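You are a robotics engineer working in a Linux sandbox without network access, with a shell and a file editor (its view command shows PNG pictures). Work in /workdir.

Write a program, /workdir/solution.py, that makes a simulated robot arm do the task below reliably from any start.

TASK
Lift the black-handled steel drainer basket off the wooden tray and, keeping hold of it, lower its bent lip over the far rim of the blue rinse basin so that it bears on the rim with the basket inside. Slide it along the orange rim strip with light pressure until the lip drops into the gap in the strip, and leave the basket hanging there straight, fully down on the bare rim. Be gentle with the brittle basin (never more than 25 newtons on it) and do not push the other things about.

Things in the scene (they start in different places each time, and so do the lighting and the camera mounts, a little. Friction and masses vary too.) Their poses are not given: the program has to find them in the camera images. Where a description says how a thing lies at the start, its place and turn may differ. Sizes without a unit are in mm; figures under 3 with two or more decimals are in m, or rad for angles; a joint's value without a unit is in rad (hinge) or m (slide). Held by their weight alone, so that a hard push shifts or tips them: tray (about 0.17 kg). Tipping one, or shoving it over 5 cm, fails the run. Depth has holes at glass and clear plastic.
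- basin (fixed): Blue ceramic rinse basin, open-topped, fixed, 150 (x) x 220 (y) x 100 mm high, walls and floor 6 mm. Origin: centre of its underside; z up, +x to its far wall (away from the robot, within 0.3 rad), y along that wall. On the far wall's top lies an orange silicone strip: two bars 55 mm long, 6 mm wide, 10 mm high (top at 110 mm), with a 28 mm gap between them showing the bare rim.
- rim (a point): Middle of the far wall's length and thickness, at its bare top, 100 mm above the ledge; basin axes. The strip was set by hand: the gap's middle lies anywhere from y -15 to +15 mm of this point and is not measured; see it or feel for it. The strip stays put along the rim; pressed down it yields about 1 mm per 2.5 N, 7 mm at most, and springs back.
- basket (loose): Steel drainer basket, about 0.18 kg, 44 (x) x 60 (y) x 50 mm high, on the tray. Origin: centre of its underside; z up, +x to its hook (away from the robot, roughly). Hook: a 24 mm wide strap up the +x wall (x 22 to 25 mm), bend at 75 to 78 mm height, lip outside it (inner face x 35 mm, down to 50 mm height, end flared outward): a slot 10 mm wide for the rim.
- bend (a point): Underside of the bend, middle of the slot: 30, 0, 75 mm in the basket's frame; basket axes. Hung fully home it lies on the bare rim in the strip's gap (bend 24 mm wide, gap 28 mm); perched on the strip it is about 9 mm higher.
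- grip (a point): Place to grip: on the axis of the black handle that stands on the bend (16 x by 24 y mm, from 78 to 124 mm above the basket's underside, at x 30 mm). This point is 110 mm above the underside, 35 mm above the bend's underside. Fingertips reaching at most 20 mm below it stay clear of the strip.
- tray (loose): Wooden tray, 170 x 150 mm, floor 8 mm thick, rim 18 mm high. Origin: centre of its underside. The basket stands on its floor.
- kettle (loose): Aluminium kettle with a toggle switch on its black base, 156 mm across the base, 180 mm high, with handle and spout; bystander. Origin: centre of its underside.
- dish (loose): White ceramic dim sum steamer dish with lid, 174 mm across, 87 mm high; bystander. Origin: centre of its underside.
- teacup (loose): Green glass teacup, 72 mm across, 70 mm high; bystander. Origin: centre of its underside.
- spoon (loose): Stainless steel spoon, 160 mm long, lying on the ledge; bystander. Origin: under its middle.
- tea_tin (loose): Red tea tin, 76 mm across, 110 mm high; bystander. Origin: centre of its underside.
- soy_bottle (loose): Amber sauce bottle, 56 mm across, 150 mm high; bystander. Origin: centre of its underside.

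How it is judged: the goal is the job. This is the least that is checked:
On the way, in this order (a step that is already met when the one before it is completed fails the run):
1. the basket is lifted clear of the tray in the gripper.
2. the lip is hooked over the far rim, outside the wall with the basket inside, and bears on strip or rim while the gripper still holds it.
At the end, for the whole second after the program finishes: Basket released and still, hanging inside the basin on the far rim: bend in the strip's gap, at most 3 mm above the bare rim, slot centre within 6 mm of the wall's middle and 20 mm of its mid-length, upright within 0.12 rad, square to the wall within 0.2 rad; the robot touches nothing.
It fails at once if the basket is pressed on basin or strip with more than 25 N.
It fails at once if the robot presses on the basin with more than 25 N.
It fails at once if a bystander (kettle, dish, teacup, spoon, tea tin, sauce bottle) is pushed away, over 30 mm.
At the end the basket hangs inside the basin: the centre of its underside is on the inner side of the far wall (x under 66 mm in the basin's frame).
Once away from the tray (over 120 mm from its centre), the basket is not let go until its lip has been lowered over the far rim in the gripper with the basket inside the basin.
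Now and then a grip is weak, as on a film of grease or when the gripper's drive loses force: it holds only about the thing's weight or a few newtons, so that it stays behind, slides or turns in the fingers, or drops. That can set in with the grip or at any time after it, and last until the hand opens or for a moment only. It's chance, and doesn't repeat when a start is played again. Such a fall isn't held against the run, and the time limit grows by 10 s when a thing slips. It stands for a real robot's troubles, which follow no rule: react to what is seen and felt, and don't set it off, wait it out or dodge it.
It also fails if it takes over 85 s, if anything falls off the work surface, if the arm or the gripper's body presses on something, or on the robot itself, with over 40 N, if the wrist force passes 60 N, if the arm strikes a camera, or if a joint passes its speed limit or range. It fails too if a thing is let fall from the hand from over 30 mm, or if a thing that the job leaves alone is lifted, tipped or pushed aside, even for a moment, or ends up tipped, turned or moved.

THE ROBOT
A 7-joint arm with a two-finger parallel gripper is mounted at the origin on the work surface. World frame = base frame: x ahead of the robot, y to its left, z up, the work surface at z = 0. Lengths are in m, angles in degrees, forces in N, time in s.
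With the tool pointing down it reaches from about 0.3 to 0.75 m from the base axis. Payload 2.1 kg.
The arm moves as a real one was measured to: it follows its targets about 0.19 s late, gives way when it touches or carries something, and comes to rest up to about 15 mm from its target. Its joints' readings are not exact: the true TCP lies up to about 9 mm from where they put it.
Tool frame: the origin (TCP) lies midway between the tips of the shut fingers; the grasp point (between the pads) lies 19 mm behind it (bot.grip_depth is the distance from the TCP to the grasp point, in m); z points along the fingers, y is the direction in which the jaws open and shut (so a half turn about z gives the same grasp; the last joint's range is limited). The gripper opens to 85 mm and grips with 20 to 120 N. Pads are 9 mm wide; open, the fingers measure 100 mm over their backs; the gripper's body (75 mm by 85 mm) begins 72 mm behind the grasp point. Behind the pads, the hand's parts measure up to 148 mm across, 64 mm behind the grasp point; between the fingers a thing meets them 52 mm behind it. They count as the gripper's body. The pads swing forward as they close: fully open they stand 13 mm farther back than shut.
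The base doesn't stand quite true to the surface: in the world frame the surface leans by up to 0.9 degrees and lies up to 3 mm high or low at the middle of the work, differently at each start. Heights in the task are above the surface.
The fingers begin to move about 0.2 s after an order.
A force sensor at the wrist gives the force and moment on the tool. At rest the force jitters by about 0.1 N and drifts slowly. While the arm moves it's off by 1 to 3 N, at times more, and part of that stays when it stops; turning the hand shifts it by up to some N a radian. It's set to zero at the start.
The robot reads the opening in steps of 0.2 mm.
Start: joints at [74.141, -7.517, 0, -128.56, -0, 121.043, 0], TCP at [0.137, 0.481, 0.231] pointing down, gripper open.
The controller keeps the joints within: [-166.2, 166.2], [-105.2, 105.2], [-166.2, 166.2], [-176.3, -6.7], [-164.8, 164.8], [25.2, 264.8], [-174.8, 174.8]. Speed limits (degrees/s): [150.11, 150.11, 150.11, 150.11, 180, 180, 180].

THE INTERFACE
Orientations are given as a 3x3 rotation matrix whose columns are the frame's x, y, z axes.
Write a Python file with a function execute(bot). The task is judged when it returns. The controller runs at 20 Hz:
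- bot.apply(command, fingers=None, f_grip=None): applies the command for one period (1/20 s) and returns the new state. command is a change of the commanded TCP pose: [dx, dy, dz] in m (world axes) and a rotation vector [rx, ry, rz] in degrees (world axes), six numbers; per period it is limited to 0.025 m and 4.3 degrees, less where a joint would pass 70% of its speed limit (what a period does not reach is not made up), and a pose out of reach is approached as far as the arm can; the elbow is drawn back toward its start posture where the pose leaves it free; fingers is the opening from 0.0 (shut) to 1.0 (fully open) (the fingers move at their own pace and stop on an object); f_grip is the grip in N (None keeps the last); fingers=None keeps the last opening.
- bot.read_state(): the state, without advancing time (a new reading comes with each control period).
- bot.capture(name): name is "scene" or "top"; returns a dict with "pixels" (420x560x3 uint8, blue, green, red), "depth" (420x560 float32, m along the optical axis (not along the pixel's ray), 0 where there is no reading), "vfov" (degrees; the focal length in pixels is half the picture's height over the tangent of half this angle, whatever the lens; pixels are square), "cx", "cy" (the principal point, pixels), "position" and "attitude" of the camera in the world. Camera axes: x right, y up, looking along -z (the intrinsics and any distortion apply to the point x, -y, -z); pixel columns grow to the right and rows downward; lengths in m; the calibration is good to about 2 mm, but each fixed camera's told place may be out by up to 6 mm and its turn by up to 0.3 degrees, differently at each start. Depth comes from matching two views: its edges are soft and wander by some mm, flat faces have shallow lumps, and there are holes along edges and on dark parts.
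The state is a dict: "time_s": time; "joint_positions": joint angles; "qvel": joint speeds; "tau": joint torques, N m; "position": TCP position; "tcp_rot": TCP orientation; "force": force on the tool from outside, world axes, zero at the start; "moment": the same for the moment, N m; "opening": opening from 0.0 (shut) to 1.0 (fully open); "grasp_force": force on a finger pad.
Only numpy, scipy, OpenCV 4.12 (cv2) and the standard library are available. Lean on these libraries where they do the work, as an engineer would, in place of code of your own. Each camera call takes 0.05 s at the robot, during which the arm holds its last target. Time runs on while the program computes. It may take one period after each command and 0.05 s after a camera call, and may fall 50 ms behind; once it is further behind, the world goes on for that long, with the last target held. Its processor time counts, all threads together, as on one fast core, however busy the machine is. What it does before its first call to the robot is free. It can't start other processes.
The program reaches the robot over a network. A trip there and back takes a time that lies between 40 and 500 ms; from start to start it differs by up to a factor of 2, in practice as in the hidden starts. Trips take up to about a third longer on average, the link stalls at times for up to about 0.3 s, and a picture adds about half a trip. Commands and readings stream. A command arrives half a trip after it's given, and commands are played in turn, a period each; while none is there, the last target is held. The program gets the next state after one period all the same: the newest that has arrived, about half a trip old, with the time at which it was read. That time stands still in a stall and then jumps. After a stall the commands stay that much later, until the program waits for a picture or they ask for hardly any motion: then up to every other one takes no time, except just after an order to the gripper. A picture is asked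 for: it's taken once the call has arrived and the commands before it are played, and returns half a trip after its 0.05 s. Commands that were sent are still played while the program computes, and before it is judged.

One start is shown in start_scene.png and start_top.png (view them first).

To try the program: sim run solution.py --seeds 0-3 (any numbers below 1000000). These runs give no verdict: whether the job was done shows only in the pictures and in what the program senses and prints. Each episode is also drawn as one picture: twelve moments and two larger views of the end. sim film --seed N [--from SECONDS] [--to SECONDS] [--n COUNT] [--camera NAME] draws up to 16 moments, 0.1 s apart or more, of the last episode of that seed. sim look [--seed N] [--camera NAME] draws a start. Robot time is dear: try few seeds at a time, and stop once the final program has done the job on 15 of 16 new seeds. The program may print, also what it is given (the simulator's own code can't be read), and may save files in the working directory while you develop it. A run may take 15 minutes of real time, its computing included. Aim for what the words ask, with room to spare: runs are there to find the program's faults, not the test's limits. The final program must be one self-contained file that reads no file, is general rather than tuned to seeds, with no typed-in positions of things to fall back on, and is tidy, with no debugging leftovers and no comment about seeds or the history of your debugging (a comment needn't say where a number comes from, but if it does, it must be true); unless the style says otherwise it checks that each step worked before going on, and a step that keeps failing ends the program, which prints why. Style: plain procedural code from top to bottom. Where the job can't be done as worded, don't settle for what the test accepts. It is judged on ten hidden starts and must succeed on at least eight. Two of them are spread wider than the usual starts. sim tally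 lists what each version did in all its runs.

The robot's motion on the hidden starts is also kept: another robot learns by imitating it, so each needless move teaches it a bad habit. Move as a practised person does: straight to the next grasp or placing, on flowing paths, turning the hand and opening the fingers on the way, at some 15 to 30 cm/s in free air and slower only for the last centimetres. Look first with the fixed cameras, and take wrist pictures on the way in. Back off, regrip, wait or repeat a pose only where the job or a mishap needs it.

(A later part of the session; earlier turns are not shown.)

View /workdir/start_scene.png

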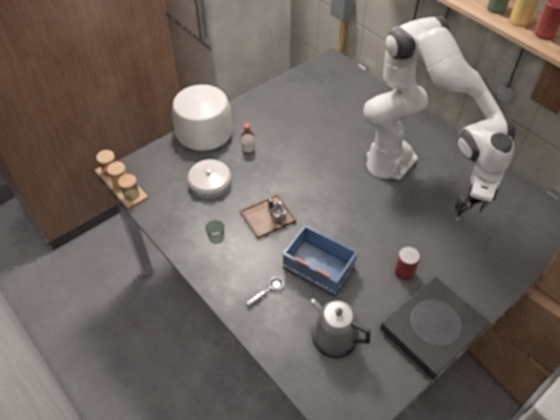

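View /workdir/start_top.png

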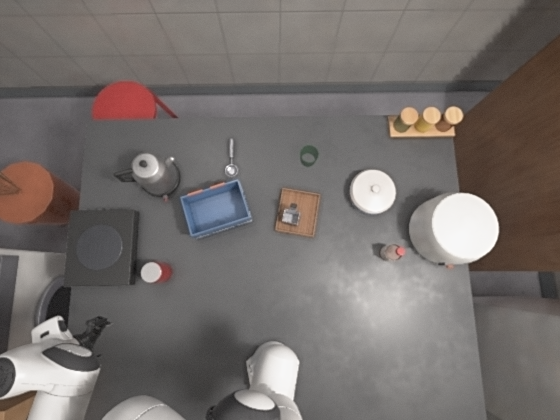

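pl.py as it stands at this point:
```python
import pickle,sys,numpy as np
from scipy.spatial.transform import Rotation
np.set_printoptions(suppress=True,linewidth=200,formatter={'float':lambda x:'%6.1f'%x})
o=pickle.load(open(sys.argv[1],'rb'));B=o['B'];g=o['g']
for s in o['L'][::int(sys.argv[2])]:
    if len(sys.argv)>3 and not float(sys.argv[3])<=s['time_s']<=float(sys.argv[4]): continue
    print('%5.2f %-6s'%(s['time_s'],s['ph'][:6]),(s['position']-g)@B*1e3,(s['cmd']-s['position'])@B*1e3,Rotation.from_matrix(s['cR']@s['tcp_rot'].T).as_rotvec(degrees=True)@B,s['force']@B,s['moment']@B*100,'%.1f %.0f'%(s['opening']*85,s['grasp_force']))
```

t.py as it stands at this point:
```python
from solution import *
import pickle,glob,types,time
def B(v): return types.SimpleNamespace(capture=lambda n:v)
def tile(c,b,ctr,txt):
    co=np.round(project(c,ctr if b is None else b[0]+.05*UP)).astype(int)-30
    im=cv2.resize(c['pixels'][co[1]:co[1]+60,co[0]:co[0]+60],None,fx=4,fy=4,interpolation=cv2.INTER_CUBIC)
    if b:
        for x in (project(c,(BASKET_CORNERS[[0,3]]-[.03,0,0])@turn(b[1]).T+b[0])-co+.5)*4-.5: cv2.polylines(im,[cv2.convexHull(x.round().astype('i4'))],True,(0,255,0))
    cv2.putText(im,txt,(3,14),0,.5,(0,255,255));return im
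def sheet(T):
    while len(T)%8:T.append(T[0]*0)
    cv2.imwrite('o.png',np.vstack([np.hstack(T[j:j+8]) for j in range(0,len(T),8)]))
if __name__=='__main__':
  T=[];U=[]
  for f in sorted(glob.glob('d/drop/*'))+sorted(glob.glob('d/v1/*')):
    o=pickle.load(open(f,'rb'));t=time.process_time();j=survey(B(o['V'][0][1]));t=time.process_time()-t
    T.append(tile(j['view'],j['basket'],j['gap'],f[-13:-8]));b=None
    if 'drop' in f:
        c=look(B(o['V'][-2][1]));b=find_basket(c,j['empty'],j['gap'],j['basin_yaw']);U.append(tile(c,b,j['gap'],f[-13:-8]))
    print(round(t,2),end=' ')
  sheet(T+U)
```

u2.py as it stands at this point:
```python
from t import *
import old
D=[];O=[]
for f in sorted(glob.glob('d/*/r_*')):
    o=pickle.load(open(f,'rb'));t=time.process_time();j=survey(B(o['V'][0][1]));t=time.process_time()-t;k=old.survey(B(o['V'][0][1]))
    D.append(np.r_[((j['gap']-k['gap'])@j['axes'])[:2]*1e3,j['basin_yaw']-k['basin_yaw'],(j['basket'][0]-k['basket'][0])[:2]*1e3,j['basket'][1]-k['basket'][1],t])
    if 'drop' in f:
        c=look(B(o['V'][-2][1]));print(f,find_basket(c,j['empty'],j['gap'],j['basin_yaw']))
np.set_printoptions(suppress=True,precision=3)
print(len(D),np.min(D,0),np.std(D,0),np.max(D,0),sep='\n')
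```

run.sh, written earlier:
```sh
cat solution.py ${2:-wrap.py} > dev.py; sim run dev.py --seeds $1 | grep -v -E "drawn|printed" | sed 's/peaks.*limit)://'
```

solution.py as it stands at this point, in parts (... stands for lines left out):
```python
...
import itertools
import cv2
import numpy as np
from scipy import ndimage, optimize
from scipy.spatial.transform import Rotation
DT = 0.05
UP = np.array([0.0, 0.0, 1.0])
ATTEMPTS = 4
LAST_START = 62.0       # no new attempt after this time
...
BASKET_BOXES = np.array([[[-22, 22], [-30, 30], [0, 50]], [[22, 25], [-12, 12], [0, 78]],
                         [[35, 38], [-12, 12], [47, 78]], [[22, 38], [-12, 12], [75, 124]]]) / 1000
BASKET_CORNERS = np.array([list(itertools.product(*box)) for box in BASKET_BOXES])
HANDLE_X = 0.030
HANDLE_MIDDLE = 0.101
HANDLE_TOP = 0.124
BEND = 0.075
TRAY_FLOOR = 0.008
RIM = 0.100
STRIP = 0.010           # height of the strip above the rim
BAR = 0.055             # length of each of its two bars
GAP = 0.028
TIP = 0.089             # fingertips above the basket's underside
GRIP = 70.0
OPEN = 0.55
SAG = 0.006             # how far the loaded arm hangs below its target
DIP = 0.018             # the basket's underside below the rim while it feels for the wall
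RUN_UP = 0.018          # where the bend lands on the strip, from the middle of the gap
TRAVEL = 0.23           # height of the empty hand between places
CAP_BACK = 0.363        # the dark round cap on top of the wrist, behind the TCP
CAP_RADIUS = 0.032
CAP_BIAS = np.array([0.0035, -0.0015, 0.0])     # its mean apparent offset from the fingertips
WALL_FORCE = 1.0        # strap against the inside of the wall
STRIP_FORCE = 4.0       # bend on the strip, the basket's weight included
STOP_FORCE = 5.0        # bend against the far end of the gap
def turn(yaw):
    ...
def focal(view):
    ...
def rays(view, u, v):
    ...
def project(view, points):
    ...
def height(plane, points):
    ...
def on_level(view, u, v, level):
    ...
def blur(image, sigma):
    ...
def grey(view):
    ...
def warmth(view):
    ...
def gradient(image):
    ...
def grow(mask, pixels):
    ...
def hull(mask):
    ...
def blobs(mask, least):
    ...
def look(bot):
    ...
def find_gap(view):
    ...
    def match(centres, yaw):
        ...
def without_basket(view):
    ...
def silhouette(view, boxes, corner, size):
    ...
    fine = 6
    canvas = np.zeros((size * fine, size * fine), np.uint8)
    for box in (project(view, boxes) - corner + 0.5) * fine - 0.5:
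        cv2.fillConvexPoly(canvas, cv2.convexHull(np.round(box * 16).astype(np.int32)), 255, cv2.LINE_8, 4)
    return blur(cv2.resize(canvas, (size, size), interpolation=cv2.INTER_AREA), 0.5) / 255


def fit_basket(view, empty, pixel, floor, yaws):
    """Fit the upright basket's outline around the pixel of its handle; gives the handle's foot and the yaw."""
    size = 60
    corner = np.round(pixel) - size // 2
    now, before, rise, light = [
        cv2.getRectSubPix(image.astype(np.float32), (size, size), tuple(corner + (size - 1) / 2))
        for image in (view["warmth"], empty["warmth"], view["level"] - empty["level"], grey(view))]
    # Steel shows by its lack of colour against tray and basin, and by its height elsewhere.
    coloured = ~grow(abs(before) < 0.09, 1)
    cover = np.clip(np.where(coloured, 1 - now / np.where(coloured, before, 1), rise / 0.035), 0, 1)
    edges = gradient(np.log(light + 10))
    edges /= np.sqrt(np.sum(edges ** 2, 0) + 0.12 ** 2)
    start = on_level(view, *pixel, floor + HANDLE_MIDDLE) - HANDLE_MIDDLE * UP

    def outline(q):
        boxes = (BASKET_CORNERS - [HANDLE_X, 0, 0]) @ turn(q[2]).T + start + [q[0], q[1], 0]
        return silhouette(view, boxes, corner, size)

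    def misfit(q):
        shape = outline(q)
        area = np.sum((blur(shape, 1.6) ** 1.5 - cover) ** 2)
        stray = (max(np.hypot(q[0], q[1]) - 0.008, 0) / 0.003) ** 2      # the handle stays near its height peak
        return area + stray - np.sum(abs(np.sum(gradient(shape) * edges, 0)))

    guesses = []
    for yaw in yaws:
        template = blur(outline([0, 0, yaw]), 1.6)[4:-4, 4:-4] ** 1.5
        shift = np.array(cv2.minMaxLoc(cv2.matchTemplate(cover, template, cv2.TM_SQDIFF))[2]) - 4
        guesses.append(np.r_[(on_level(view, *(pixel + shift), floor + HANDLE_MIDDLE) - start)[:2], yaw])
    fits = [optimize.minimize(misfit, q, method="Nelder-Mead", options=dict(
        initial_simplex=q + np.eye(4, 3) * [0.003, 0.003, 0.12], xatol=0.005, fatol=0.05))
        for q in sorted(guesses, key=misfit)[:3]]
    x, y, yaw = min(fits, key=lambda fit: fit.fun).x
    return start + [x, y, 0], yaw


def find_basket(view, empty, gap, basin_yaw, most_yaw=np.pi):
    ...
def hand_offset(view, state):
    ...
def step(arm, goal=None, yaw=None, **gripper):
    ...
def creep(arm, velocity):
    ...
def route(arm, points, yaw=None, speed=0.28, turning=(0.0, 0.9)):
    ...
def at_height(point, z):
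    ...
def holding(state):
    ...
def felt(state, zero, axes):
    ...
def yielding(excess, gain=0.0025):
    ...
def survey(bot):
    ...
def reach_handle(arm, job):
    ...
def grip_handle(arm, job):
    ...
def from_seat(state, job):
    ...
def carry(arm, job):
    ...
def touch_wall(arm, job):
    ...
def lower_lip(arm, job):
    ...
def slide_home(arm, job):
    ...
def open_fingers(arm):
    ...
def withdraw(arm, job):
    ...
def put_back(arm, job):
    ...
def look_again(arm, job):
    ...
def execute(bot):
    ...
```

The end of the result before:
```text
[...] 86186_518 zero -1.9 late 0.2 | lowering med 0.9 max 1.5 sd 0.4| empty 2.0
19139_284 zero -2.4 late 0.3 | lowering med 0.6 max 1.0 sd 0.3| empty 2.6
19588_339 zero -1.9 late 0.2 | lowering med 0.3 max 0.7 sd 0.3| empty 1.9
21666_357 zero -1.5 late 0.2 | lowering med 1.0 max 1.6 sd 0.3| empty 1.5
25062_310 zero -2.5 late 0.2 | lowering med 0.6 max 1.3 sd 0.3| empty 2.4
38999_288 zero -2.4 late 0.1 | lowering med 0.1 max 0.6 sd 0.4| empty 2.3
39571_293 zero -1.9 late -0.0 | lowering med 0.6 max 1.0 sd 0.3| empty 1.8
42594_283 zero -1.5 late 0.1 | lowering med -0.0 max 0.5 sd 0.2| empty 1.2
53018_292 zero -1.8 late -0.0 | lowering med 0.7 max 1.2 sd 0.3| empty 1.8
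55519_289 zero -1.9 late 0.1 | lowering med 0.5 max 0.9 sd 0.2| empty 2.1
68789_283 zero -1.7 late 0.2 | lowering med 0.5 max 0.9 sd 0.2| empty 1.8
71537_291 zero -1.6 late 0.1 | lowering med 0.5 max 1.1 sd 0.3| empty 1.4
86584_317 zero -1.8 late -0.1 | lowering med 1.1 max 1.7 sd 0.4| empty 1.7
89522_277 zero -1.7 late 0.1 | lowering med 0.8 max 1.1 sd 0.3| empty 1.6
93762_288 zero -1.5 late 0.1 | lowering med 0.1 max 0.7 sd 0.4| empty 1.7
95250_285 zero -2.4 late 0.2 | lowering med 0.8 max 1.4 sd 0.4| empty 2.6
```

```bash
cd /workdir; python3 pl.py d/r_77632_759.pkl 1 3.4 5.9
cat > u5.py <<'E'
from t import *
o=pickle.load(open('d/r_77632_759.pkl','rb'));j=survey(B(o['V'][0][1]));print(j['basket'],j['gap'],j['basin_yaw'])
c=j['view'];T=[tile(c,j['basket'],0,''),tile(c,None,j['basket'][0]+.05*UP,''),tile(c,None,j['gap'],'')]
_,v,s=o['V'][1];off=hand_offset(v,s)+CAP_BIAS;cap=s['position']-CAP_BACK*s['tcp_rot'][:,2]+off;print(off,s['time_s'])
im=tile(v,None,cap,'');co=np.round(project(v,cap)).astype(int)-30;a=np.linspace(0,6.28,30)
for p in (project(v,cap+.032*np.c_[np.cos(a),np.sin(a),0*a])-co+.5)*4: cv2.circle(im,tuple(p.astype(int)),0,(0,255,0))
cv2.imwrite('o.png',cv2.resize(np.hstack(T+[im]),None,fx=2,fy=2))
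for f in sorted(glob.glob('d/r_*')+glob.glob('d/v[12]/*')):
    L=[x for x in pickle.load(open(f,'rb'))['L'] if x['ph']=='carry'][:12];print('%.1f/%.0f'%(L[-1]['opening']*85,L[-1]['grasp_force']),end=' ')
E
python3 u5.py
```

View /workdir/o.png

```text
 3.40 reach_ [-263.5 -282.3  103.2] [   7.4  -11.3  -42.3] [  -0.7    0.9    0.8] [   0.7    0.4    1.3] [ -16.7    0.2   -5.1] 46.8 0
 3.44 reach_ [-263.1 -285.2   96.1] [   7.0   -8.4  -37.4] [  -0.6    0.6    0.8] [   1.4   -0.3    0.2] [ -11.8    2.7   -3.6] 46.8 0
 3.48 reach_ [-262.7 -287.0   90.7] [   6.6   -6.6  -32.0] [  -0.5    0.4    0.8] [   0.2    0.4   -1.0] [ -10.0    3.4   -2.8] 46.8 0
 3.54 reach_ [-261.6 -289.3   80.6] [   5.5   -4.3  -22.0] [  -0.4   -0.1    0.7] [   1.9   -0.5   -0.2] [  -8.1   -0.3   -4.7] 46.8 0
 3.59 reach_ [-260.8 -290.1   73.9] [   4.7   -3.5  -15.3] [  -0.2   -0.4    0.7] [   2.0    0.4   -0.1] [  -6.8   -1.9   -2.3] 46.8 0
 3.64 reach_ [-260.1 -290.6   68.2] [   3.9   -3.0   -9.5] [  -0.1   -0.7    0.6] [   1.5    0.9    0.4] [  -4.1   -2.6   -2.5] 46.8 0
 3.92 reach_ [-259.5 -291.9   56.8] [   3.4   -2.1    0.2] [   0.1   -1.4    0.6] [   1.2    0.5   -0.1] [  -2.6   -3.8   -2.9] 46.8 0
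 3.97 reach_ [-259.7 -292.4   56.9] [   3.8   -2.5   -3.3] [   0.1   -1.4    0.6] [   1.1    0.6   -0.0] [  -1.8   -3.4   -2.6] 46.8 0
 4.02 reach_ [-260.0 -292.8   57.0] [   4.3   -3.4   -8.5] [   0.1   -1.4    0.6] [   0.6    0.3    0.0] [  -4.4   -5.4   -2.1] 46.8 0
 4.07 reach_ [-260.2 -293.2   57.0] [   4.9   -4.4  -14.4] [   0.1   -1.3    0.6] [   0.9    0.2   -0.1] [  -5.1   -1.3   -3.5] 46.8 0
 4.12 reach_ [-260.2 -293.4   57.1] [   5.1   -5.3  -20.4] [   0.1   -1.3    0.6] [   0.9    0.4    0.1] [  -2.9   -1.2   -2.6] 46.8 0
 4.17 reach_ [-259.7 -293.6   57.1] [   4.8   -5.9  -26.3] [   0.1   -1.2    0.6] [   1.3    0.4    0.1] [  -2.0   -2.1   -3.0] 46.8 0
 4.21 reach_ [-259.2 -293.8   56.6] [   4.3   -6.2  -31.7] [   0.1   -1.0    0.6] [   1.2    0.4    0.1] [  -3.5   -4.2   -3.7] 46.8 0
 4.27 reach_ [-258.6 -294.3   54.9] [   3.8   -5.9  -36.0] [   0.0   -0.8    0.6] [   1.2    0.6    0.5] [  -4.9   -2.0   -3.6] 46.8 0
 4.33 reach_ [-258.1 -295.0   51.7] [   3.3   -5.3  -38.9] [  -0.0   -0.7    0.6] [   0.9   -0.0    0.7] [  -4.5   -1.7   -2.9] 46.8 0
 4.36 reach_ [-257.9 -295.4   49.2] [   3.1   -4.9  -42.3] [  -0.0   -0.6    0.6] [   0.7   -0.2    0.2] [  -4.0   -1.2   -2.1] 46.8 0
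 4.42 reach_ [-257.6 -296.2   43.8] [   2.8   -4.1  -41.6] [  -0.1   -0.5    0.6] [   1.7    0.8   -0.6] [  -4.1   -1.2   -3.8] 46.8 0
 4.46 reach_ [-257.6 -296.7   39.2] [   2.8   -3.6  -40.7] [  -0.1   -0.5    0.6] [   0.6    0.6   -0.2] [  -4.5   -1.8   -0.8] 46.8 0
 4.51 reach_ [-257.6 -297.1   33.1] [   2.8   -3.2  -37.1] [  -0.1   -0.5    0.6] [   1.5    0.9    0.2] [  -4.1   -2.3   -2.7] 46.8 0
 4.56 reach_ [-257.7 -297.5   26.7] [   2.9   -2.9  -31.1] [  -0.1   -0.5    0.6] [   1.2    0.9    1.1] [  -3.7   -2.6   -2.8] 46.8 0
 4.62 reach_ [-257.8 -297.6   19.1] [   3.0   -2.7  -23.5] [  -0.1   -0.6    0.6] [   1.1   -0.2    0.4] [  -3.8    0.5   -0.4] 46.8 0
 4.67 reach_ [-257.9 -297.7   11.8] [   3.1   -2.6  -16.2] [  -0.1   -0.8    0.6] [   1.0    0.2    0.5] [  -2.3   -2.5   -2.7] 46.8 0
 4.72 reach_ [-258.1 -297.7    7.1] [   3.3   -2.6  -11.4] [  -0.1   -0.9    0.6] [   1.4    1.3   -0.0] [  -4.0   -1.7   -2.8] 46.8 0
 4.77 reach_ [-258.3 -297.8    2.3] [   3.5   -2.5   -6.6] [  -0.1   -1.0    0.5] [   1.3    0.5   -0.6] [  -3.3   -2.1   -4.0] 46.8 0
 4.82 grip_h [-258.5 -298.0   -1.4] [   3.7   -2.3   -2.9] [  -0.1   -1.2    0.5] [   1.3    0.5   -1.0] [  -5.5   -3.5   -3.9] 46.8 0
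 4.87 grip_h [-258.6 -298.2   -4.0] [   3.8   -2.1   -0.4] [  -0.1   -1.3    0.5] [   0.9    0.5   -0.8] [  -3.8   -2.4   -3.4] 46.8 0
 4.92 grip_h [-258.7 -298.4   -5.5] [   3.9   -2.0    1.2] [  -0.0   -1.4    0.5] [   0.4    0.9   -0.5] [  -5.1   -2.0   -3.2] 46.8 0
 4.97 grip_h [-258.6 -298.4   -6.2] [   3.9   -1.9    1.9] [  -0.0   -1.4    0.5] [   0.9    0.6   -0.1] [  -4.3   -4.9   -2.0] 46.8 0
 5.02 grip_h [-258.6 -298.5   -6.3] [   3.8   -1.9    2.0] [  -0.1   -1.4    0.5] [   1.1    0.3    0.5] [  -2.7   -5.2   -4.3] 46.8 0
 5.07 grip_h [-258.5 -298.6   -6.4] [   3.7   -1.7    2.1] [  -0.1   -1.3    0.5] [   1.3    0.6    0.2] [  -2.8   -1.9   -2.1] 46.8 0
 5.12 grip_h [-258.5 -298.7   -6.5] [   3.7   -1.6    2.2] [  -0.1   -1.3    0.6] [   0.8    0.3   -0.1] [  -3.5   -1.9   -2.4] 44.3 0
 5.16 grip_h [-258.5 -298.8   -6.6] [   3.7   -1.5    2.3] [  -0.1   -1.3    0.6] [   1.1    0.5   -0.1] [  -4.6   -2.5   -2.9] 38.4 0
 5.21 grip_h [-258.5 -298.8   -6.8] [   3.7   -1.5    2.4] [  -0.1   -1.2    0.6] [   0.8    0.4   -0.0] [  -3.3   -2.8   -3.3] 31.0 0
 5.25 grip_h [-258.3 -298.9   -6.8] [   3.5   -1.4    2.5] [  -0.1   -1.2    0.6] [   1.4   -0.3   -0.4] [ -10.8  -18.0   -2.3] 24.7 0
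 5.33 grip_h [-257.6 -299.2   -6.7] [   2.8   -1.1    2.4] [  -0.1   -1.1    0.6] [  -1.3    1.6    6.2] [  42.0   94.1   -4.4] 14.9 64
 5.36 carry  [-257.5 -299.3   -6.6] [   2.7   -1.1    4.0] [  -0.1   -1.0    0.6] [   0.9    0.2    0.1] [  -5.9   -9.7   -2.8] 14.9 63
 5.42 carry  [-257.4 -299.3   -6.7] [   2.6   -1.1    7.6] [  -0.1   -1.0    0.6] [   0.4    0.4    2.8] [  -1.3   18.2   -3.2] 14.9 63
 5.45 carry  [-257.4 -299.3   -6.7] [   2.6   -1.1   12.8] [  -0.1   -1.0    0.6] [   0.4    0.4    2.9] [  -1.7   18.9   -1.5] 14.9 63
 5.51 carry  [-257.4 -299.3   -6.7] [   2.6   -1.1   19.8] [  -0.2   -0.9    0.7] [   0.3    0.5    2.7] [  -2.6   20.6   -0.7] 14.9 63
 5.57 carry  [-257.4 -299.3   -6.7] [   2.6   -1.0   28.6] [  -0.2   -0.9    0.7] [   0.3    0.5    1.7] [  -7.5   20.4   -2.7] 14.9 63
 5.61 carry  [-257.4 -299.3   -6.6] [   2.6   -1.0   39.0] [  -0.2   -0.9    0.7] [   0.3    0.2   -0.3] [ -13.3    7.5   -2.2] 14.9 63
 5.67 carry  [-257.2 -299.3   -6.4] [   2.5   -1.0   51.0] [  -0.2   -0.8    0.7] [   0.8    0.5   -2.1] [  -4.1   -6.7   -3.6] 14.9 63
 5.71 carry  [-256.8 -299.3   -5.9] [   2.1   -1.0   64.5] [  -0.2   -0.8    0.7] [   0.5    0.4   -2.3] [  -3.1   -1.7   -2.6] 14.9 63
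 5.77 carry  [-255.7 -299.4   -3.8] [   1.1   -0.7   76.5] [  -0.2   -0.6    0.7] [   1.5    0.4   -3.9] [  -6.9   -5.6   -3.9] 14.9 63
 5.81 carry  [-254.9 -299.4   -1.0] [   1.1    0.3   87.5] [  -0.3   -0.5    0.6] [   0.6    0.2   -3.4] [  -5.8   -4.9   -3.2] 14.9 63
 5.86 carry  [-254.0 -299.3    4.4] [   2.4    2.9   95.7] [  -0.4   -0.4    0.4] [  -0.9    0.3   -2.7] [  -4.9   -4.7   -2.2] 14.9 63
(array([ 0.46356283, -0.16842691,  0.01247925]), np.float64(-0.02039179437412763)) [0.58458468 0.21066074 0.10582824] 0.392000000000001
[-0.0003  0.0042  0.    ] 3.8667
14.3/67 13.8/69 14.1/68 14.0/68 14.1/68 14.1/68 14.3/67 14.3/68 14.1/68 14.1/68 14.1/68 14.1/68 14.1/68 14.0/68 14.1/68 14.1/68 12.0/70 14.0/69 14.1/68 14.9/63 14.0/68 14.1/68 12.4/71 14.1/67 14.3/68 14.3/69 14.3/67 14.0/68 14.3/68 14.1/69 14.7/64 14.3/68 14.1/68 14.1/68 14.0/69 14.3/68 14.1/68 14.1/69 14.3/70 14.3/69 
Traceback (most recent call last):
  File "/workdir/u5.py", line 9, in <module>
    L=[x for x in pickle.load(open(f,'rb'))['L'] if x['ph']=='carry'][:12];print('%.1f/%.0f'%(L[-1]['opening']*85,L[-1]['grasp_force']),end=' ')
                                                                                              ~^^^^
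IndexError: list index out of range
```

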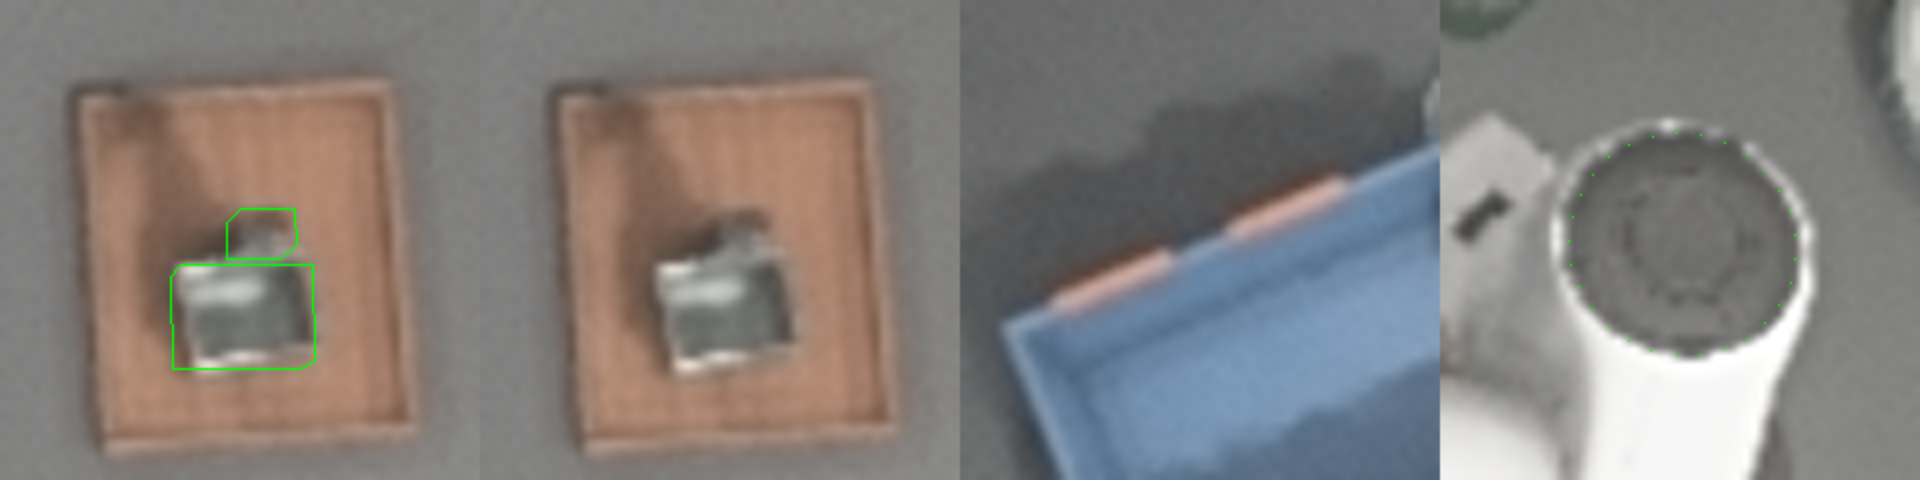

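```bash
cd /workdir; cat > u6.py <<'E'
from t import *
def square(view,foot,yaw,mx=.022,my=.030):
    x,y=np.mgrid[-.036:.0361:.0015,-.042:.0421:.0015]
    P=foot+np.stack([x-HANDLE_X,y,0*x+.045],-1)@turn(yaw).T
    g=gradient(blur(cv2.remap(grey(view),project(view,P).astype('f4'),None,cv2.INTER_CUBIC),1.0))
    z=(g[1]+1j*g[0])[(abs(x)<mx)&(abs(y)<my)];m=np.sum(z**4/(abs(z)**2.5+1e-6))
    return np.angle(m)/4,abs(m)/np.sum(abs(z)**1.5)
R=[];seen=set()
for f in sorted(glob.glob('d/r_*')+glob.glob('d/*/r_*')):
    if f[-13:-8] in seen: continue
    seen.add(f[-13:-8]);o=pickle.load(open(f,'rb'));j=survey(B(o['V'][0][1]));d,c=square(j['view'],*j['basket'],.024,.032)
    L=[x for x in o.get('L',[]) if x['ph']=='carry'][:12]
    R.append((abs(d),d,c,f,j,L[-1]['opening']*85 if L else 0))
R.sort(key=lambda r:-r[0]);print(len(R),np.mean([r[1] for r in R]),np.std([r[1] for r in R]));T=[]
for _,d,c,f,j,op in R[:15]:
    print(f,round(d,3),round(c,2),round(op,1));foot,yaw=j['basket'];x,y=np.mgrid[.055:-.04:228j,.05:-.05:240j];r=[]
    for a in yaw,yaw+d:
        P=foot-turn(yaw)[:,0]*.03+np.stack([x,y,0*x+.05],-1)@turn(a).T;im=cv2.remap(j['view']['pixels'],project(j['view'],P).astype('f4'),None,cv2.INTER_CUBIC)
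        im[::6,[48,192]]=(0,255,0);im[[79,185],::6]=(0,255,0);r.append(im)
    im=np.hstack(r);cv2.putText(im,f[-13:-8],(3,14),0,.5,(0,255,255));T.append(im)
cv2.imwrite('o.png',np.vstack([np.hstack(T[j:j+3]) for j in range(0,15,3)]))
E
python3 u6.py
```

View /workdir/o.png

```text
131 0.012423979 0.08619424
d/v1/r_33039_301.pkl 0.306 0.17 14.7
d/v1/r_43593_298.pkl 0.249 0.19 14.1
d/drop/r_69370_218.pkl 0.21 0.13 16.4
d/st/r_36324_000.pkl 0.205 0.41 0
d/st/r_96886_000.pkl 0.2 0.3 0
d/st/r_24601_000.pkl -0.199 0.05 0
d/st/r_49588_000.pkl -0.177 0.21 0
d/v2/r_71537_291.pkl -0.171 0.28 14.1
d/v2/r_95250_285.pkl 0.156 0.38 14.5
d/st/r_68082_000.pkl 0.142 0.37 0
d/r_48589_182.pkl -0.139 0.32 14.1
d/v1/r_41409_301.pkl 0.136 0.43 14.3
d/st/r_32884_000.pkl 0.135 0.59 0
d/st/r_68112_000.pkl -0.135 0.36 0
d/st/r_02466_000.pkl 0.127 0.24 0
```

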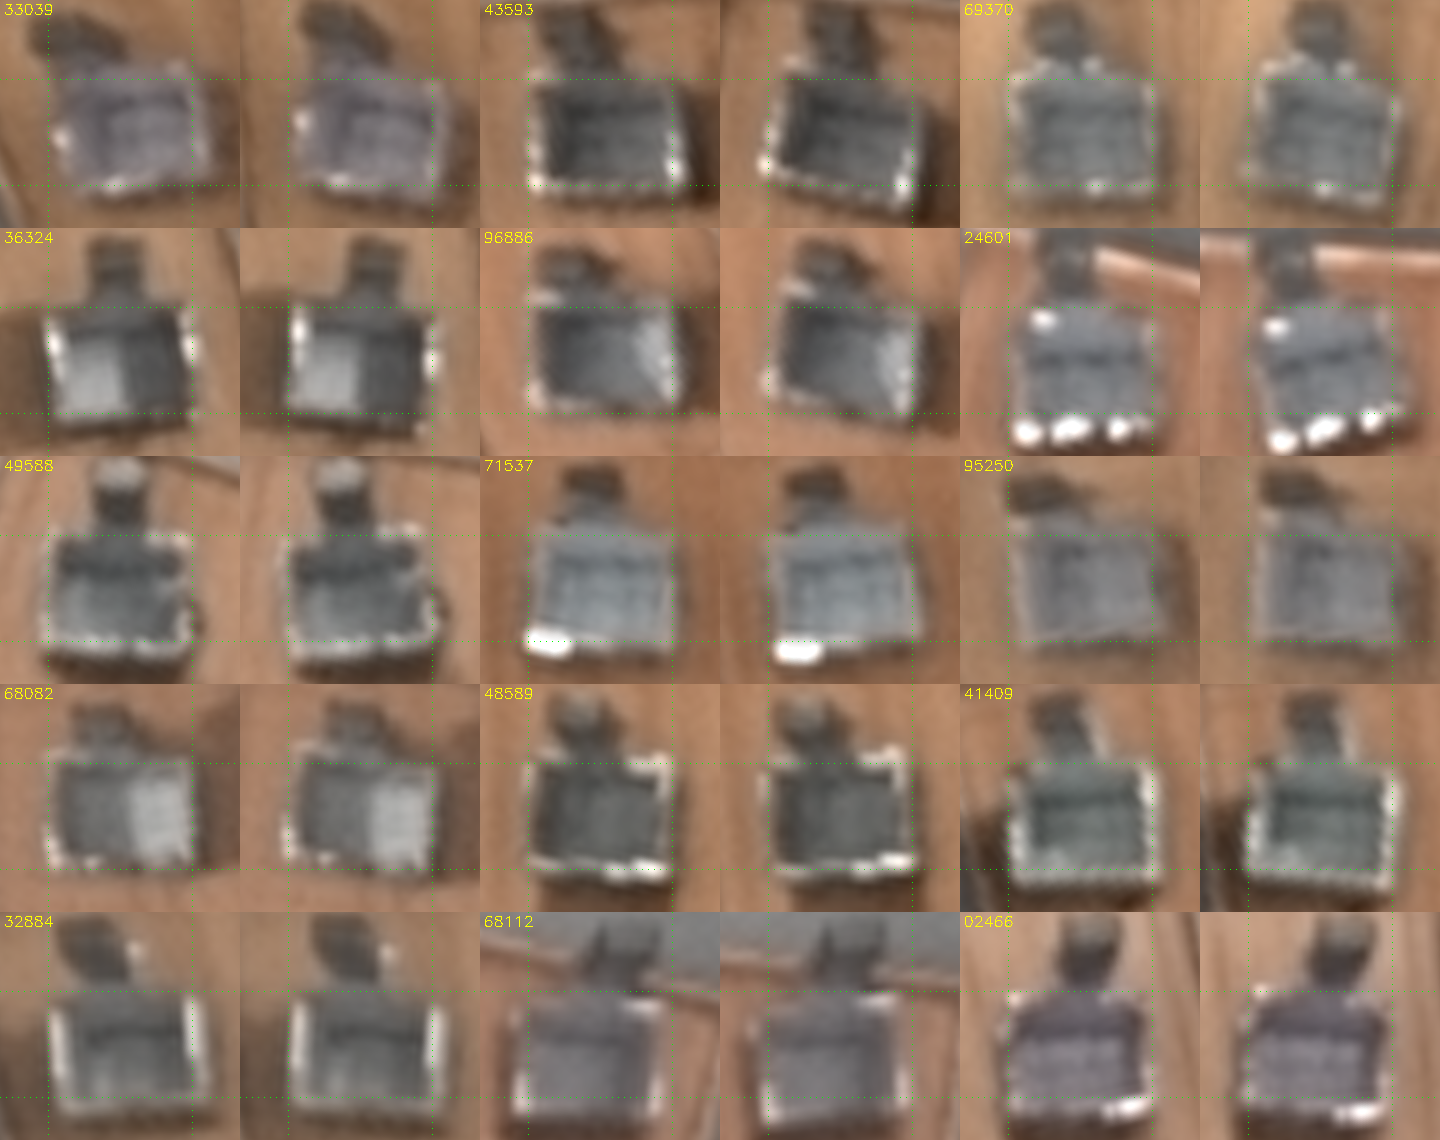

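```bash
cd /workdir; cat > rim.py <<'E'
def fit_rim(view, foot, yaw):
    """Sharpen the basket's pose on the bright line of its steel rim, which shadows do not shift as they do its outline."""
    light = blur(np.log(grey(view) + 10), 0.5)
    sides = [([x, y * 0.029, 0.05], [0, 1, 0]) for y in (-1, 1) for x in np.linspace(-0.019, 0.019, 12)]
    sides += [([-0.021, y, 0.05], [1, 0, 0]) for y in np.linspace(-0.027, 0.027, 17)]
    sides += [([0.021, y, 0.05], [1, 0, 0]) for y in np.linspace(-0.027, 0.027, 17) if abs(y) > 0.015]
    line, across = np.swapaxes(sides, 0, 1)
    centres = foot - HANDLE_X * turn(yaw)[:, 0] + 0.001 * np.mgrid[-4:5, -4:5, :1].reshape(3, -1).T

    def match(more):
        spots = [centres[:, None] + (line + d * across) @ turn(yaw + more).T for d in (-0.005, 0, 0.005)]
        one, on, other = [cv2.remap(light, project(view, p).astype(np.float32), None, cv2.INTER_CUBIC) for p in spots]
        score = (np.tanh((on - one) / 0.25) + np.tanh((on - other) / 0.25)).mean(1) - more ** 2
        return score.max(), yaw + more, centres[score.argmax()]

    _, yaw, centre = max(match(more) for more in np.arange(-0.26, 0.27, 0.02))
    return centre + HANDLE_X * turn(yaw)[:, 0], yaw


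E
python3 - <<'E'
s=open('u6.py').read()
s=s.replace("R=[];seen",open('rim.py').read()+"Q=[];R=[];seen").replace("    L=[x for","    ft,y2=fit_rim(j['view'],*j['basket']);Q.append([d,y2-j['basket'][1],*((ft-j['basket'][0])[:2]*1e3)]);d=Q[-1][1]\n    L=[x for")
s+="Q=np.array(Q);print(Q.mean(0),Q.std(0));ab,ac,bc=Q[:,0].var(),Q[:,1].var(),(Q[:,0]-Q[:,1]).var();print('sd outline,edges,rim',np.sqrt(np.abs([ab+ac-bc,ab+bc-ac,ac+bc-ab])/2))\n"
open('u7.py','w').write(s)
E
python3 u7.py
```

View /workdir/o.png

```text
131 -0.003969465648855094 0.051978847566783885
d/v1/r_33039_301.pkl 0.16 0.17 14.7
d/st/r_29405_000.pkl -0.14 0.37 0
d/r_77632_759.pkl 0.14 0.39 14.9
d/st/r_36324_000.pkl 0.14 0.41 0
d/v2/r_25062_310.pkl 0.12 0.54 14.1
d/r_03056_344.pkl -0.1 0.45 14.3
d/r_58930_326.pkl -0.1 0.43 14.0
d/st/r_77480_000.pkl -0.1 0.59 0
d/v2/r_38999_288.pkl -0.1 0.52 14.3
d/st/r_32884_000.pkl 0.1 0.59 0
d/st/r_22954_000.pkl -0.08 0.4 0
d/st/r_23238_000.pkl -0.08 0.52 0
d/st/r_76468_000.pkl -0.08 0.53 0
d/st/r_20395_000.pkl -0.08 0.4 0
d/st/r_26248_000.pkl -0.08 0.35 0
[ 0.01242398 -0.00396947 -0.5901472  -0.02177508] [0.08619424 0.05197885 2.4180687  2.05218262]
sd outline,edges,rim [0.04537011 0.0732871  0.02536441]
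```

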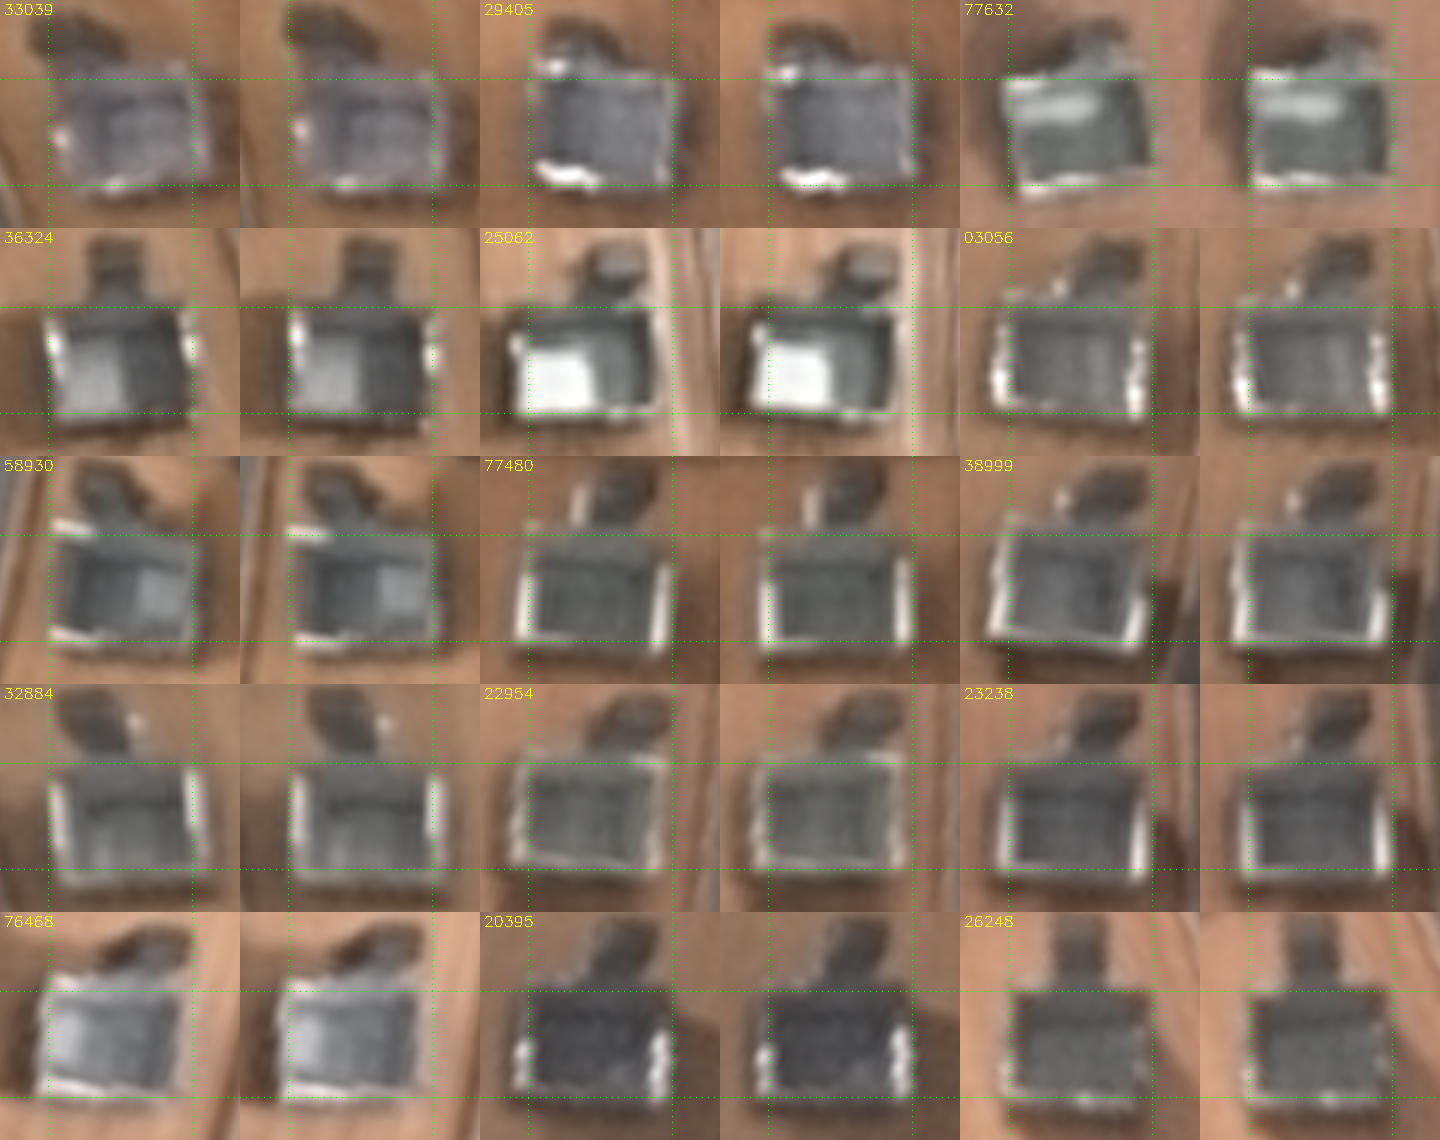

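```bash
cd /workdir; python3 - <<'E'
s=open('solution.py').read();r=open('rim.py').read()
r=r.replace("def fit_rim","def rim_yaw").replace("Sharpen the basket's pose on the bright line of its steel rim, which shadows do not shift as they do its outline.","The basket's yaw from the bright line of its steel rim, which shadows do not shift as they do its outline.")
r=r.replace("yaw + more, centres[score.argmax()]","yaw + more").replace("    _, yaw, centre = max(match(more) for more in np.arange(-0.26, 0.27, 0.02))\n    return centre + HANDLE_X * turn(yaw)[:, 0], yaw","    return max(match(more) for more in np.arange(-0.26, 0.27, 0.02))[1]")
s=s.replace("def fit_basket",r+"def fit_basket");a="    return start + [x, y, 0], yaw\n";assert a in s
s=s.replace(a,"    foot = start + [x, y, 0]\n    return foot, rim_yaw(view, foot, yaw)\n")
open('solution.py','w').write(s)
E
python3 u2.py | grep -v None; sh run.sh 1010
sim run solution.py --seeds 2000-2015 > final.log; grep -v -E "drawn|printed" final.log | sed 's/peaks.*limit)://'; sim tally | tail -1
python3 - <<'E'
import cv2,re,numpy as np
T=[]
for n,f in re.findall(r'seed (\d+) drawn, picture: (\S+)',open('final.log').read()):
    im=cv2.imread(f)[675:,600:];m=(im[...,0].astype(int)-im[...,2]>22).astype('u1');_,l,s,c=cv2.connectedComponentsWithStats(m);u,v=c[1+s[1:,4].argmax()].astype(int)
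    t=cv2.resize(im[v-38:v+37,u-48:u+32],None,fx=5.5,fy=5.5,interpolation=cv2.INTER_CUBIC);cv2.putText(t,n,(3,20),0,.7,(0,255,0));T.append(t)
cv2.imwrite('o2.png',np.vstack([np.hstack(T[j:j+4]) for j in range(0,16,4)]))
E
```

View /workdir/o2.png

```text
d/drop/r_37498_199.pkl (array([ 0.64377689, -0.13271965,  0.01059956]), np.float64(0.18717204831670245))
d/drop/r_41242_179.pkl (array([ 0.50980031, -0.13448758, -0.00156198]), np.float64(0.5064629456510343))
d/drop/r_64152_194.pkl (array([0.52793252, 0.15747828, 0.01284831]), np.float64(0.6084511431211066))
d/drop/r_69370_218.pkl (array([0.62794328, 0.1168825 , 0.00273315]), np.float64(-0.18193265292938302))
d/drop/r_80104_188.pkl (array([0.61413158, 0.03814331, 0.00260186]), np.float64(-0.37708602016236037))
d/drop/r_88360_209.pkl (array([0.65081404, 0.07209563, 0.01289783]), np.float64(0.4384071970078817))
d/drop/r_95776_193.pkl (array([0.52353908, 0.07823269, 0.00267072]), np.float64(0.5929476967045575))
112
[-2.246 -2.519 -0.029 -0.675 -2.166 -0.142  0.079]
[0.423 0.672 0.01  0.631 0.73  0.059 0.005]
[0.366 2.66  0.038 2.634 2.219 0.203 0.106]
seed 1010: ran (18.82 s, 0.15 s of it while the program computed)
   {'wrist_N': 6.58, 'joint_speed': 0.27}
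    reach@4.8 (-4,6,3.6) grip_@5.3 (0,0,86.5) carry@7.7  touch@9.0 (2,-18,56.6) lower@10.7 (3,-19,9.6) slide@13.9 (3,0,1.3) withd@15.3  The basket hangs in the strip's gap.
    look_@17.1  SEEN [1.  1.4 5.1] -0.05
    EV 77632_332 firm@5.3(grip_handle) open@14.0(withdraw)
1 run
seed 2000: ran (16.4 s, 0.07 s of it while the program computed)
   {'wrist_N': 5.66, 'joint_speed': 0.27}
    The basket hangs in the strip's gap.
seed 2001: ran (17.37 s, 0.07 s of it while the program computed)
   {'wrist_N': 6.32, 'joint_speed': 0.26}
    The basket hangs in the strip's gap.
seed 2002: ran (16.75 s, 0.07 s of it while the program computed)
   {'wrist_N': 6.14, 'joint_speed': 0.29}
    The basket hangs in the strip's gap.
seed 2003: ran (16.8 s, 0.07 s of it while the program computed)
   {'wrist_N': 5.68, 'joint_speed': 0.32}
    The basket hangs in the strip's gap.
seed 2004: ran (19.29 s, 0.06 s of it while the program computed)
   {'wrist_N': 5.49, 'joint_speed': 0.39}
    Attempt 1: the grip went weak.
    The basket hangs in the strip's gap.
seed 2005: ran (16.12 s, 0.07 s of it while the program computed)
   {'wrist_N': 8.21, 'joint_speed': 0.37}
    The basket hangs in the strip's gap.
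seed 2006: ran (15.95 s, 0.07 s of it while the program computed)
   {'wrist_N': 6.26, 'joint_speed': 0.27}
    The basket hangs in the strip's gap.
seed 2007: ran (16.07 s, 0.07 s of it while the program computed)
   {'wrist_N': 4.2, 'joint_speed': 0.31}
    The basket hangs in the strip's gap.
seed 2008: ran (17.11 s, 0.05 s of it while the program computed)
   {'wrist_N': 8.71, 'joint_speed': 0.25}
    The basket hangs in the strip's gap.
seed 2009: ran (16.82 s, 0.05 s of it while the program computed)
   {'wrist_N': 7.23, 'joint_speed': 0.24}
    The basket hangs in the strip's gap.
seed 2010: ran (19.21 s, 0.06 s of it while the program computed)
   {'wrist_N': 8.16, 'joint_speed': 0.22}
    Attempt 1: the grip went weak.
    The basket hangs in the strip's gap.
seed 2011: ran (18.22 s, 0.06 s of it while the program computed)
   {'wrist_N': 8.15, 'joint_speed': 0.33}
    The basket hangs in the strip's gap.
seed 2012: ran (17.8 s)
   {'wrist_N': 7.43, 'joint_speed': 0.29}
    Attempt 1: the grip went weak.
    The basket hangs in the strip's gap.
seed 2013: ran (17.99 s, 0.06 s of it while the program computed)
   {'wrist_N': 7.72, 'joint_speed': 0.35}
    The basket hangs in the strip's gap.
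seed 2014: ran (16.92 s, 0.05 s of it while the program computed)
   {'wrist_N': 7.53, 'joint_speed': 0.24}
    The basket hangs in the strip's gap.
seed 2015: ran (16.41 s, 0.08 s of it while the program computed)
   {'wrist_N': 5.2, 'joint_speed': 0.3}
    The basket hangs in the strip's gap.
16 run
version 21, solution.py as it stands: 16 runs, on seeds 2000-2015; peak wrist force 9 N, highest fall 0 mm, largest shift of a thing to be left alone 0 mm
```

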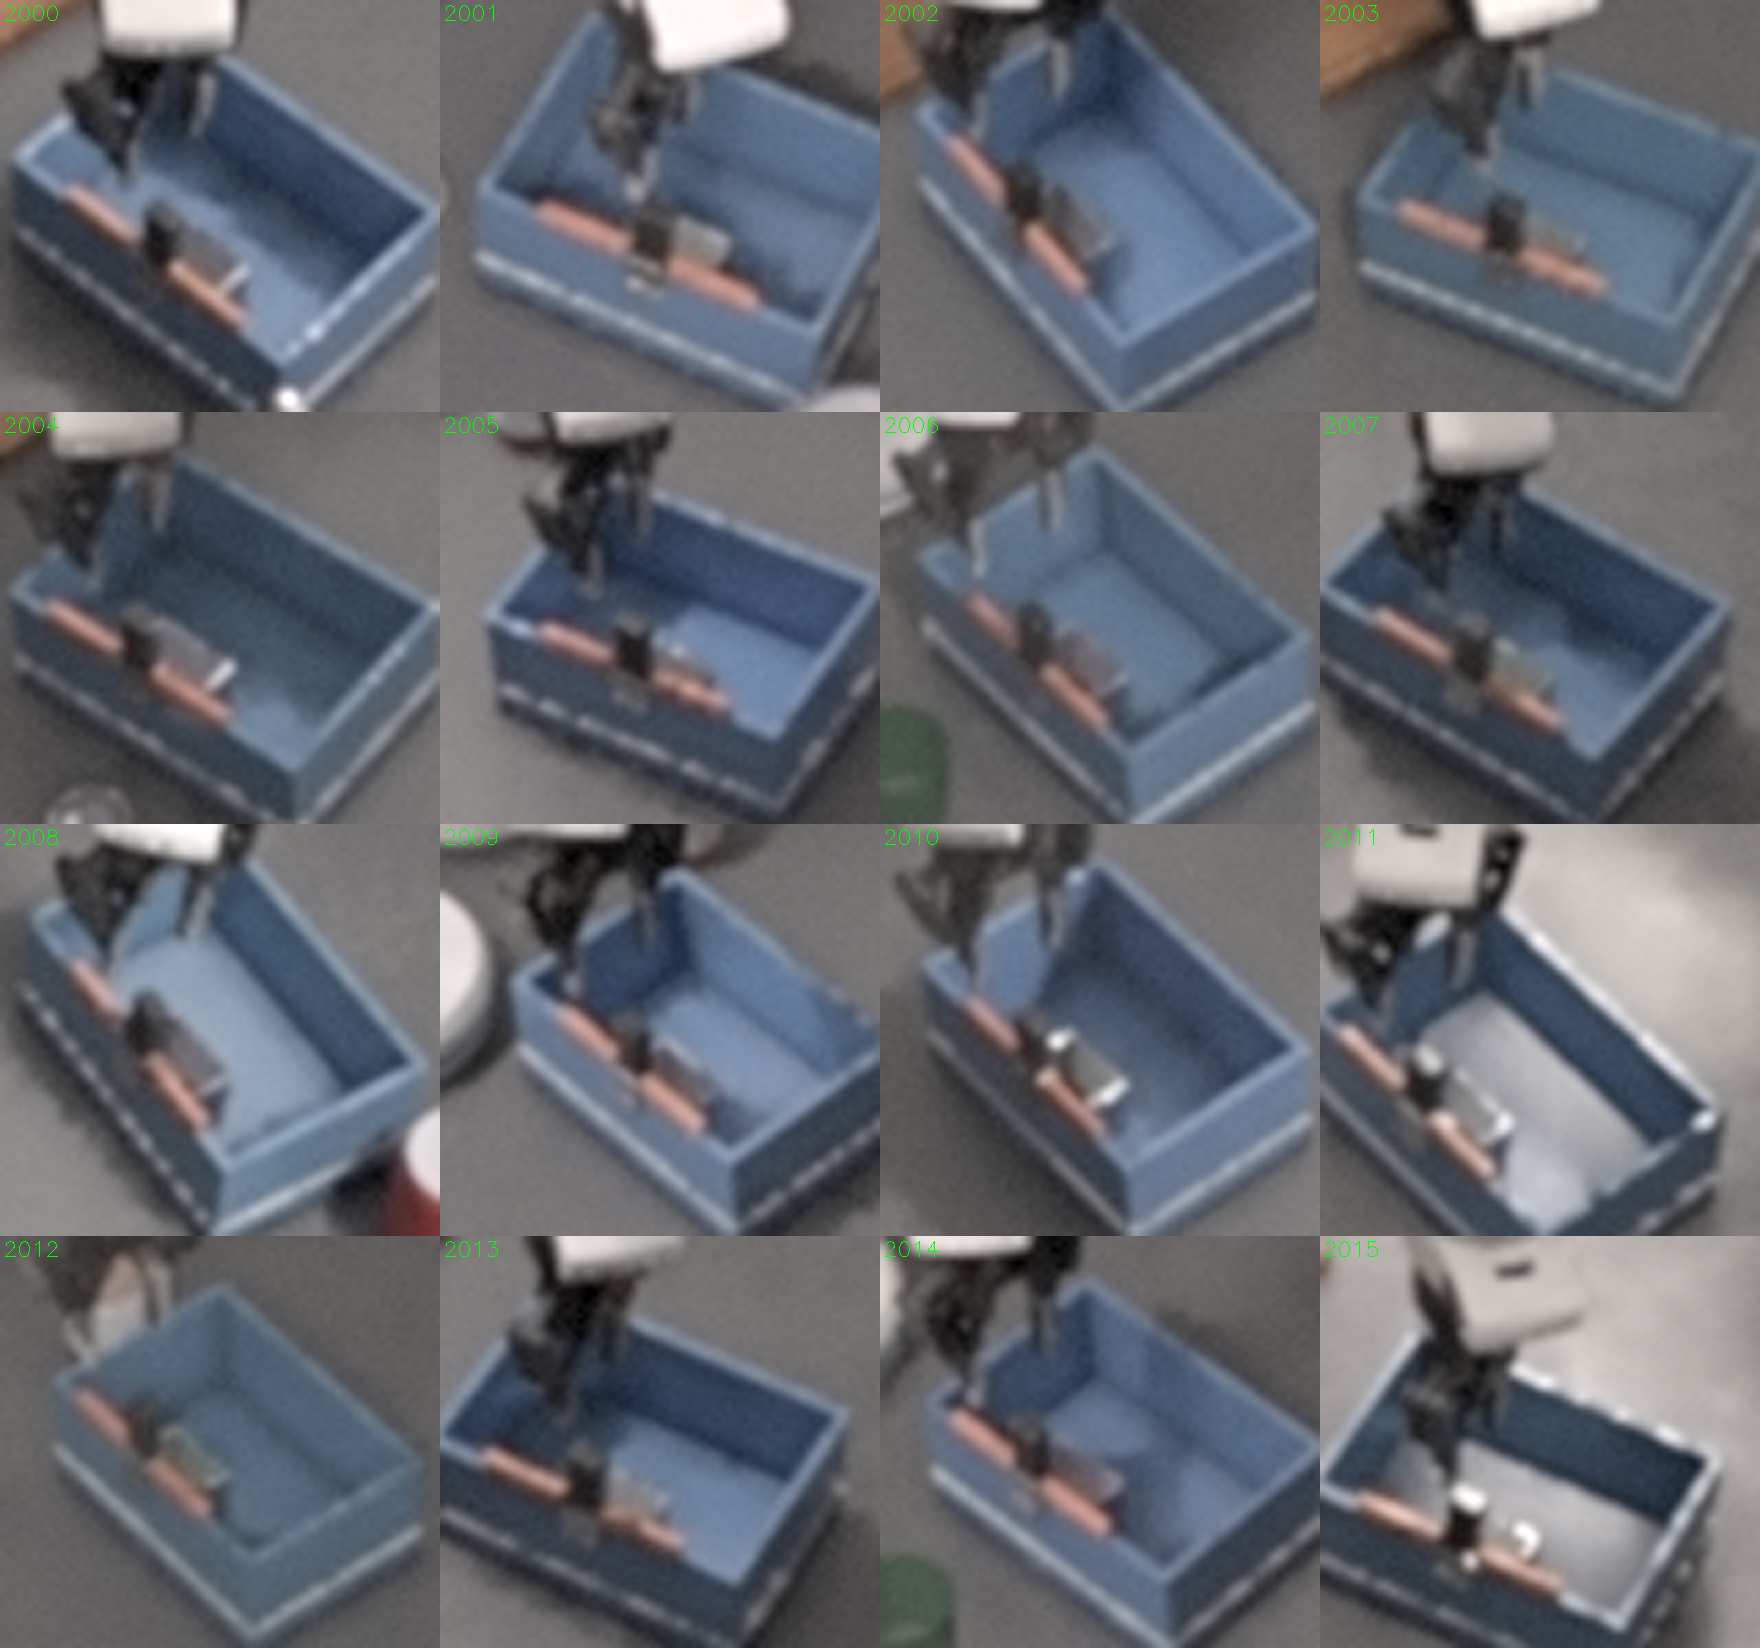

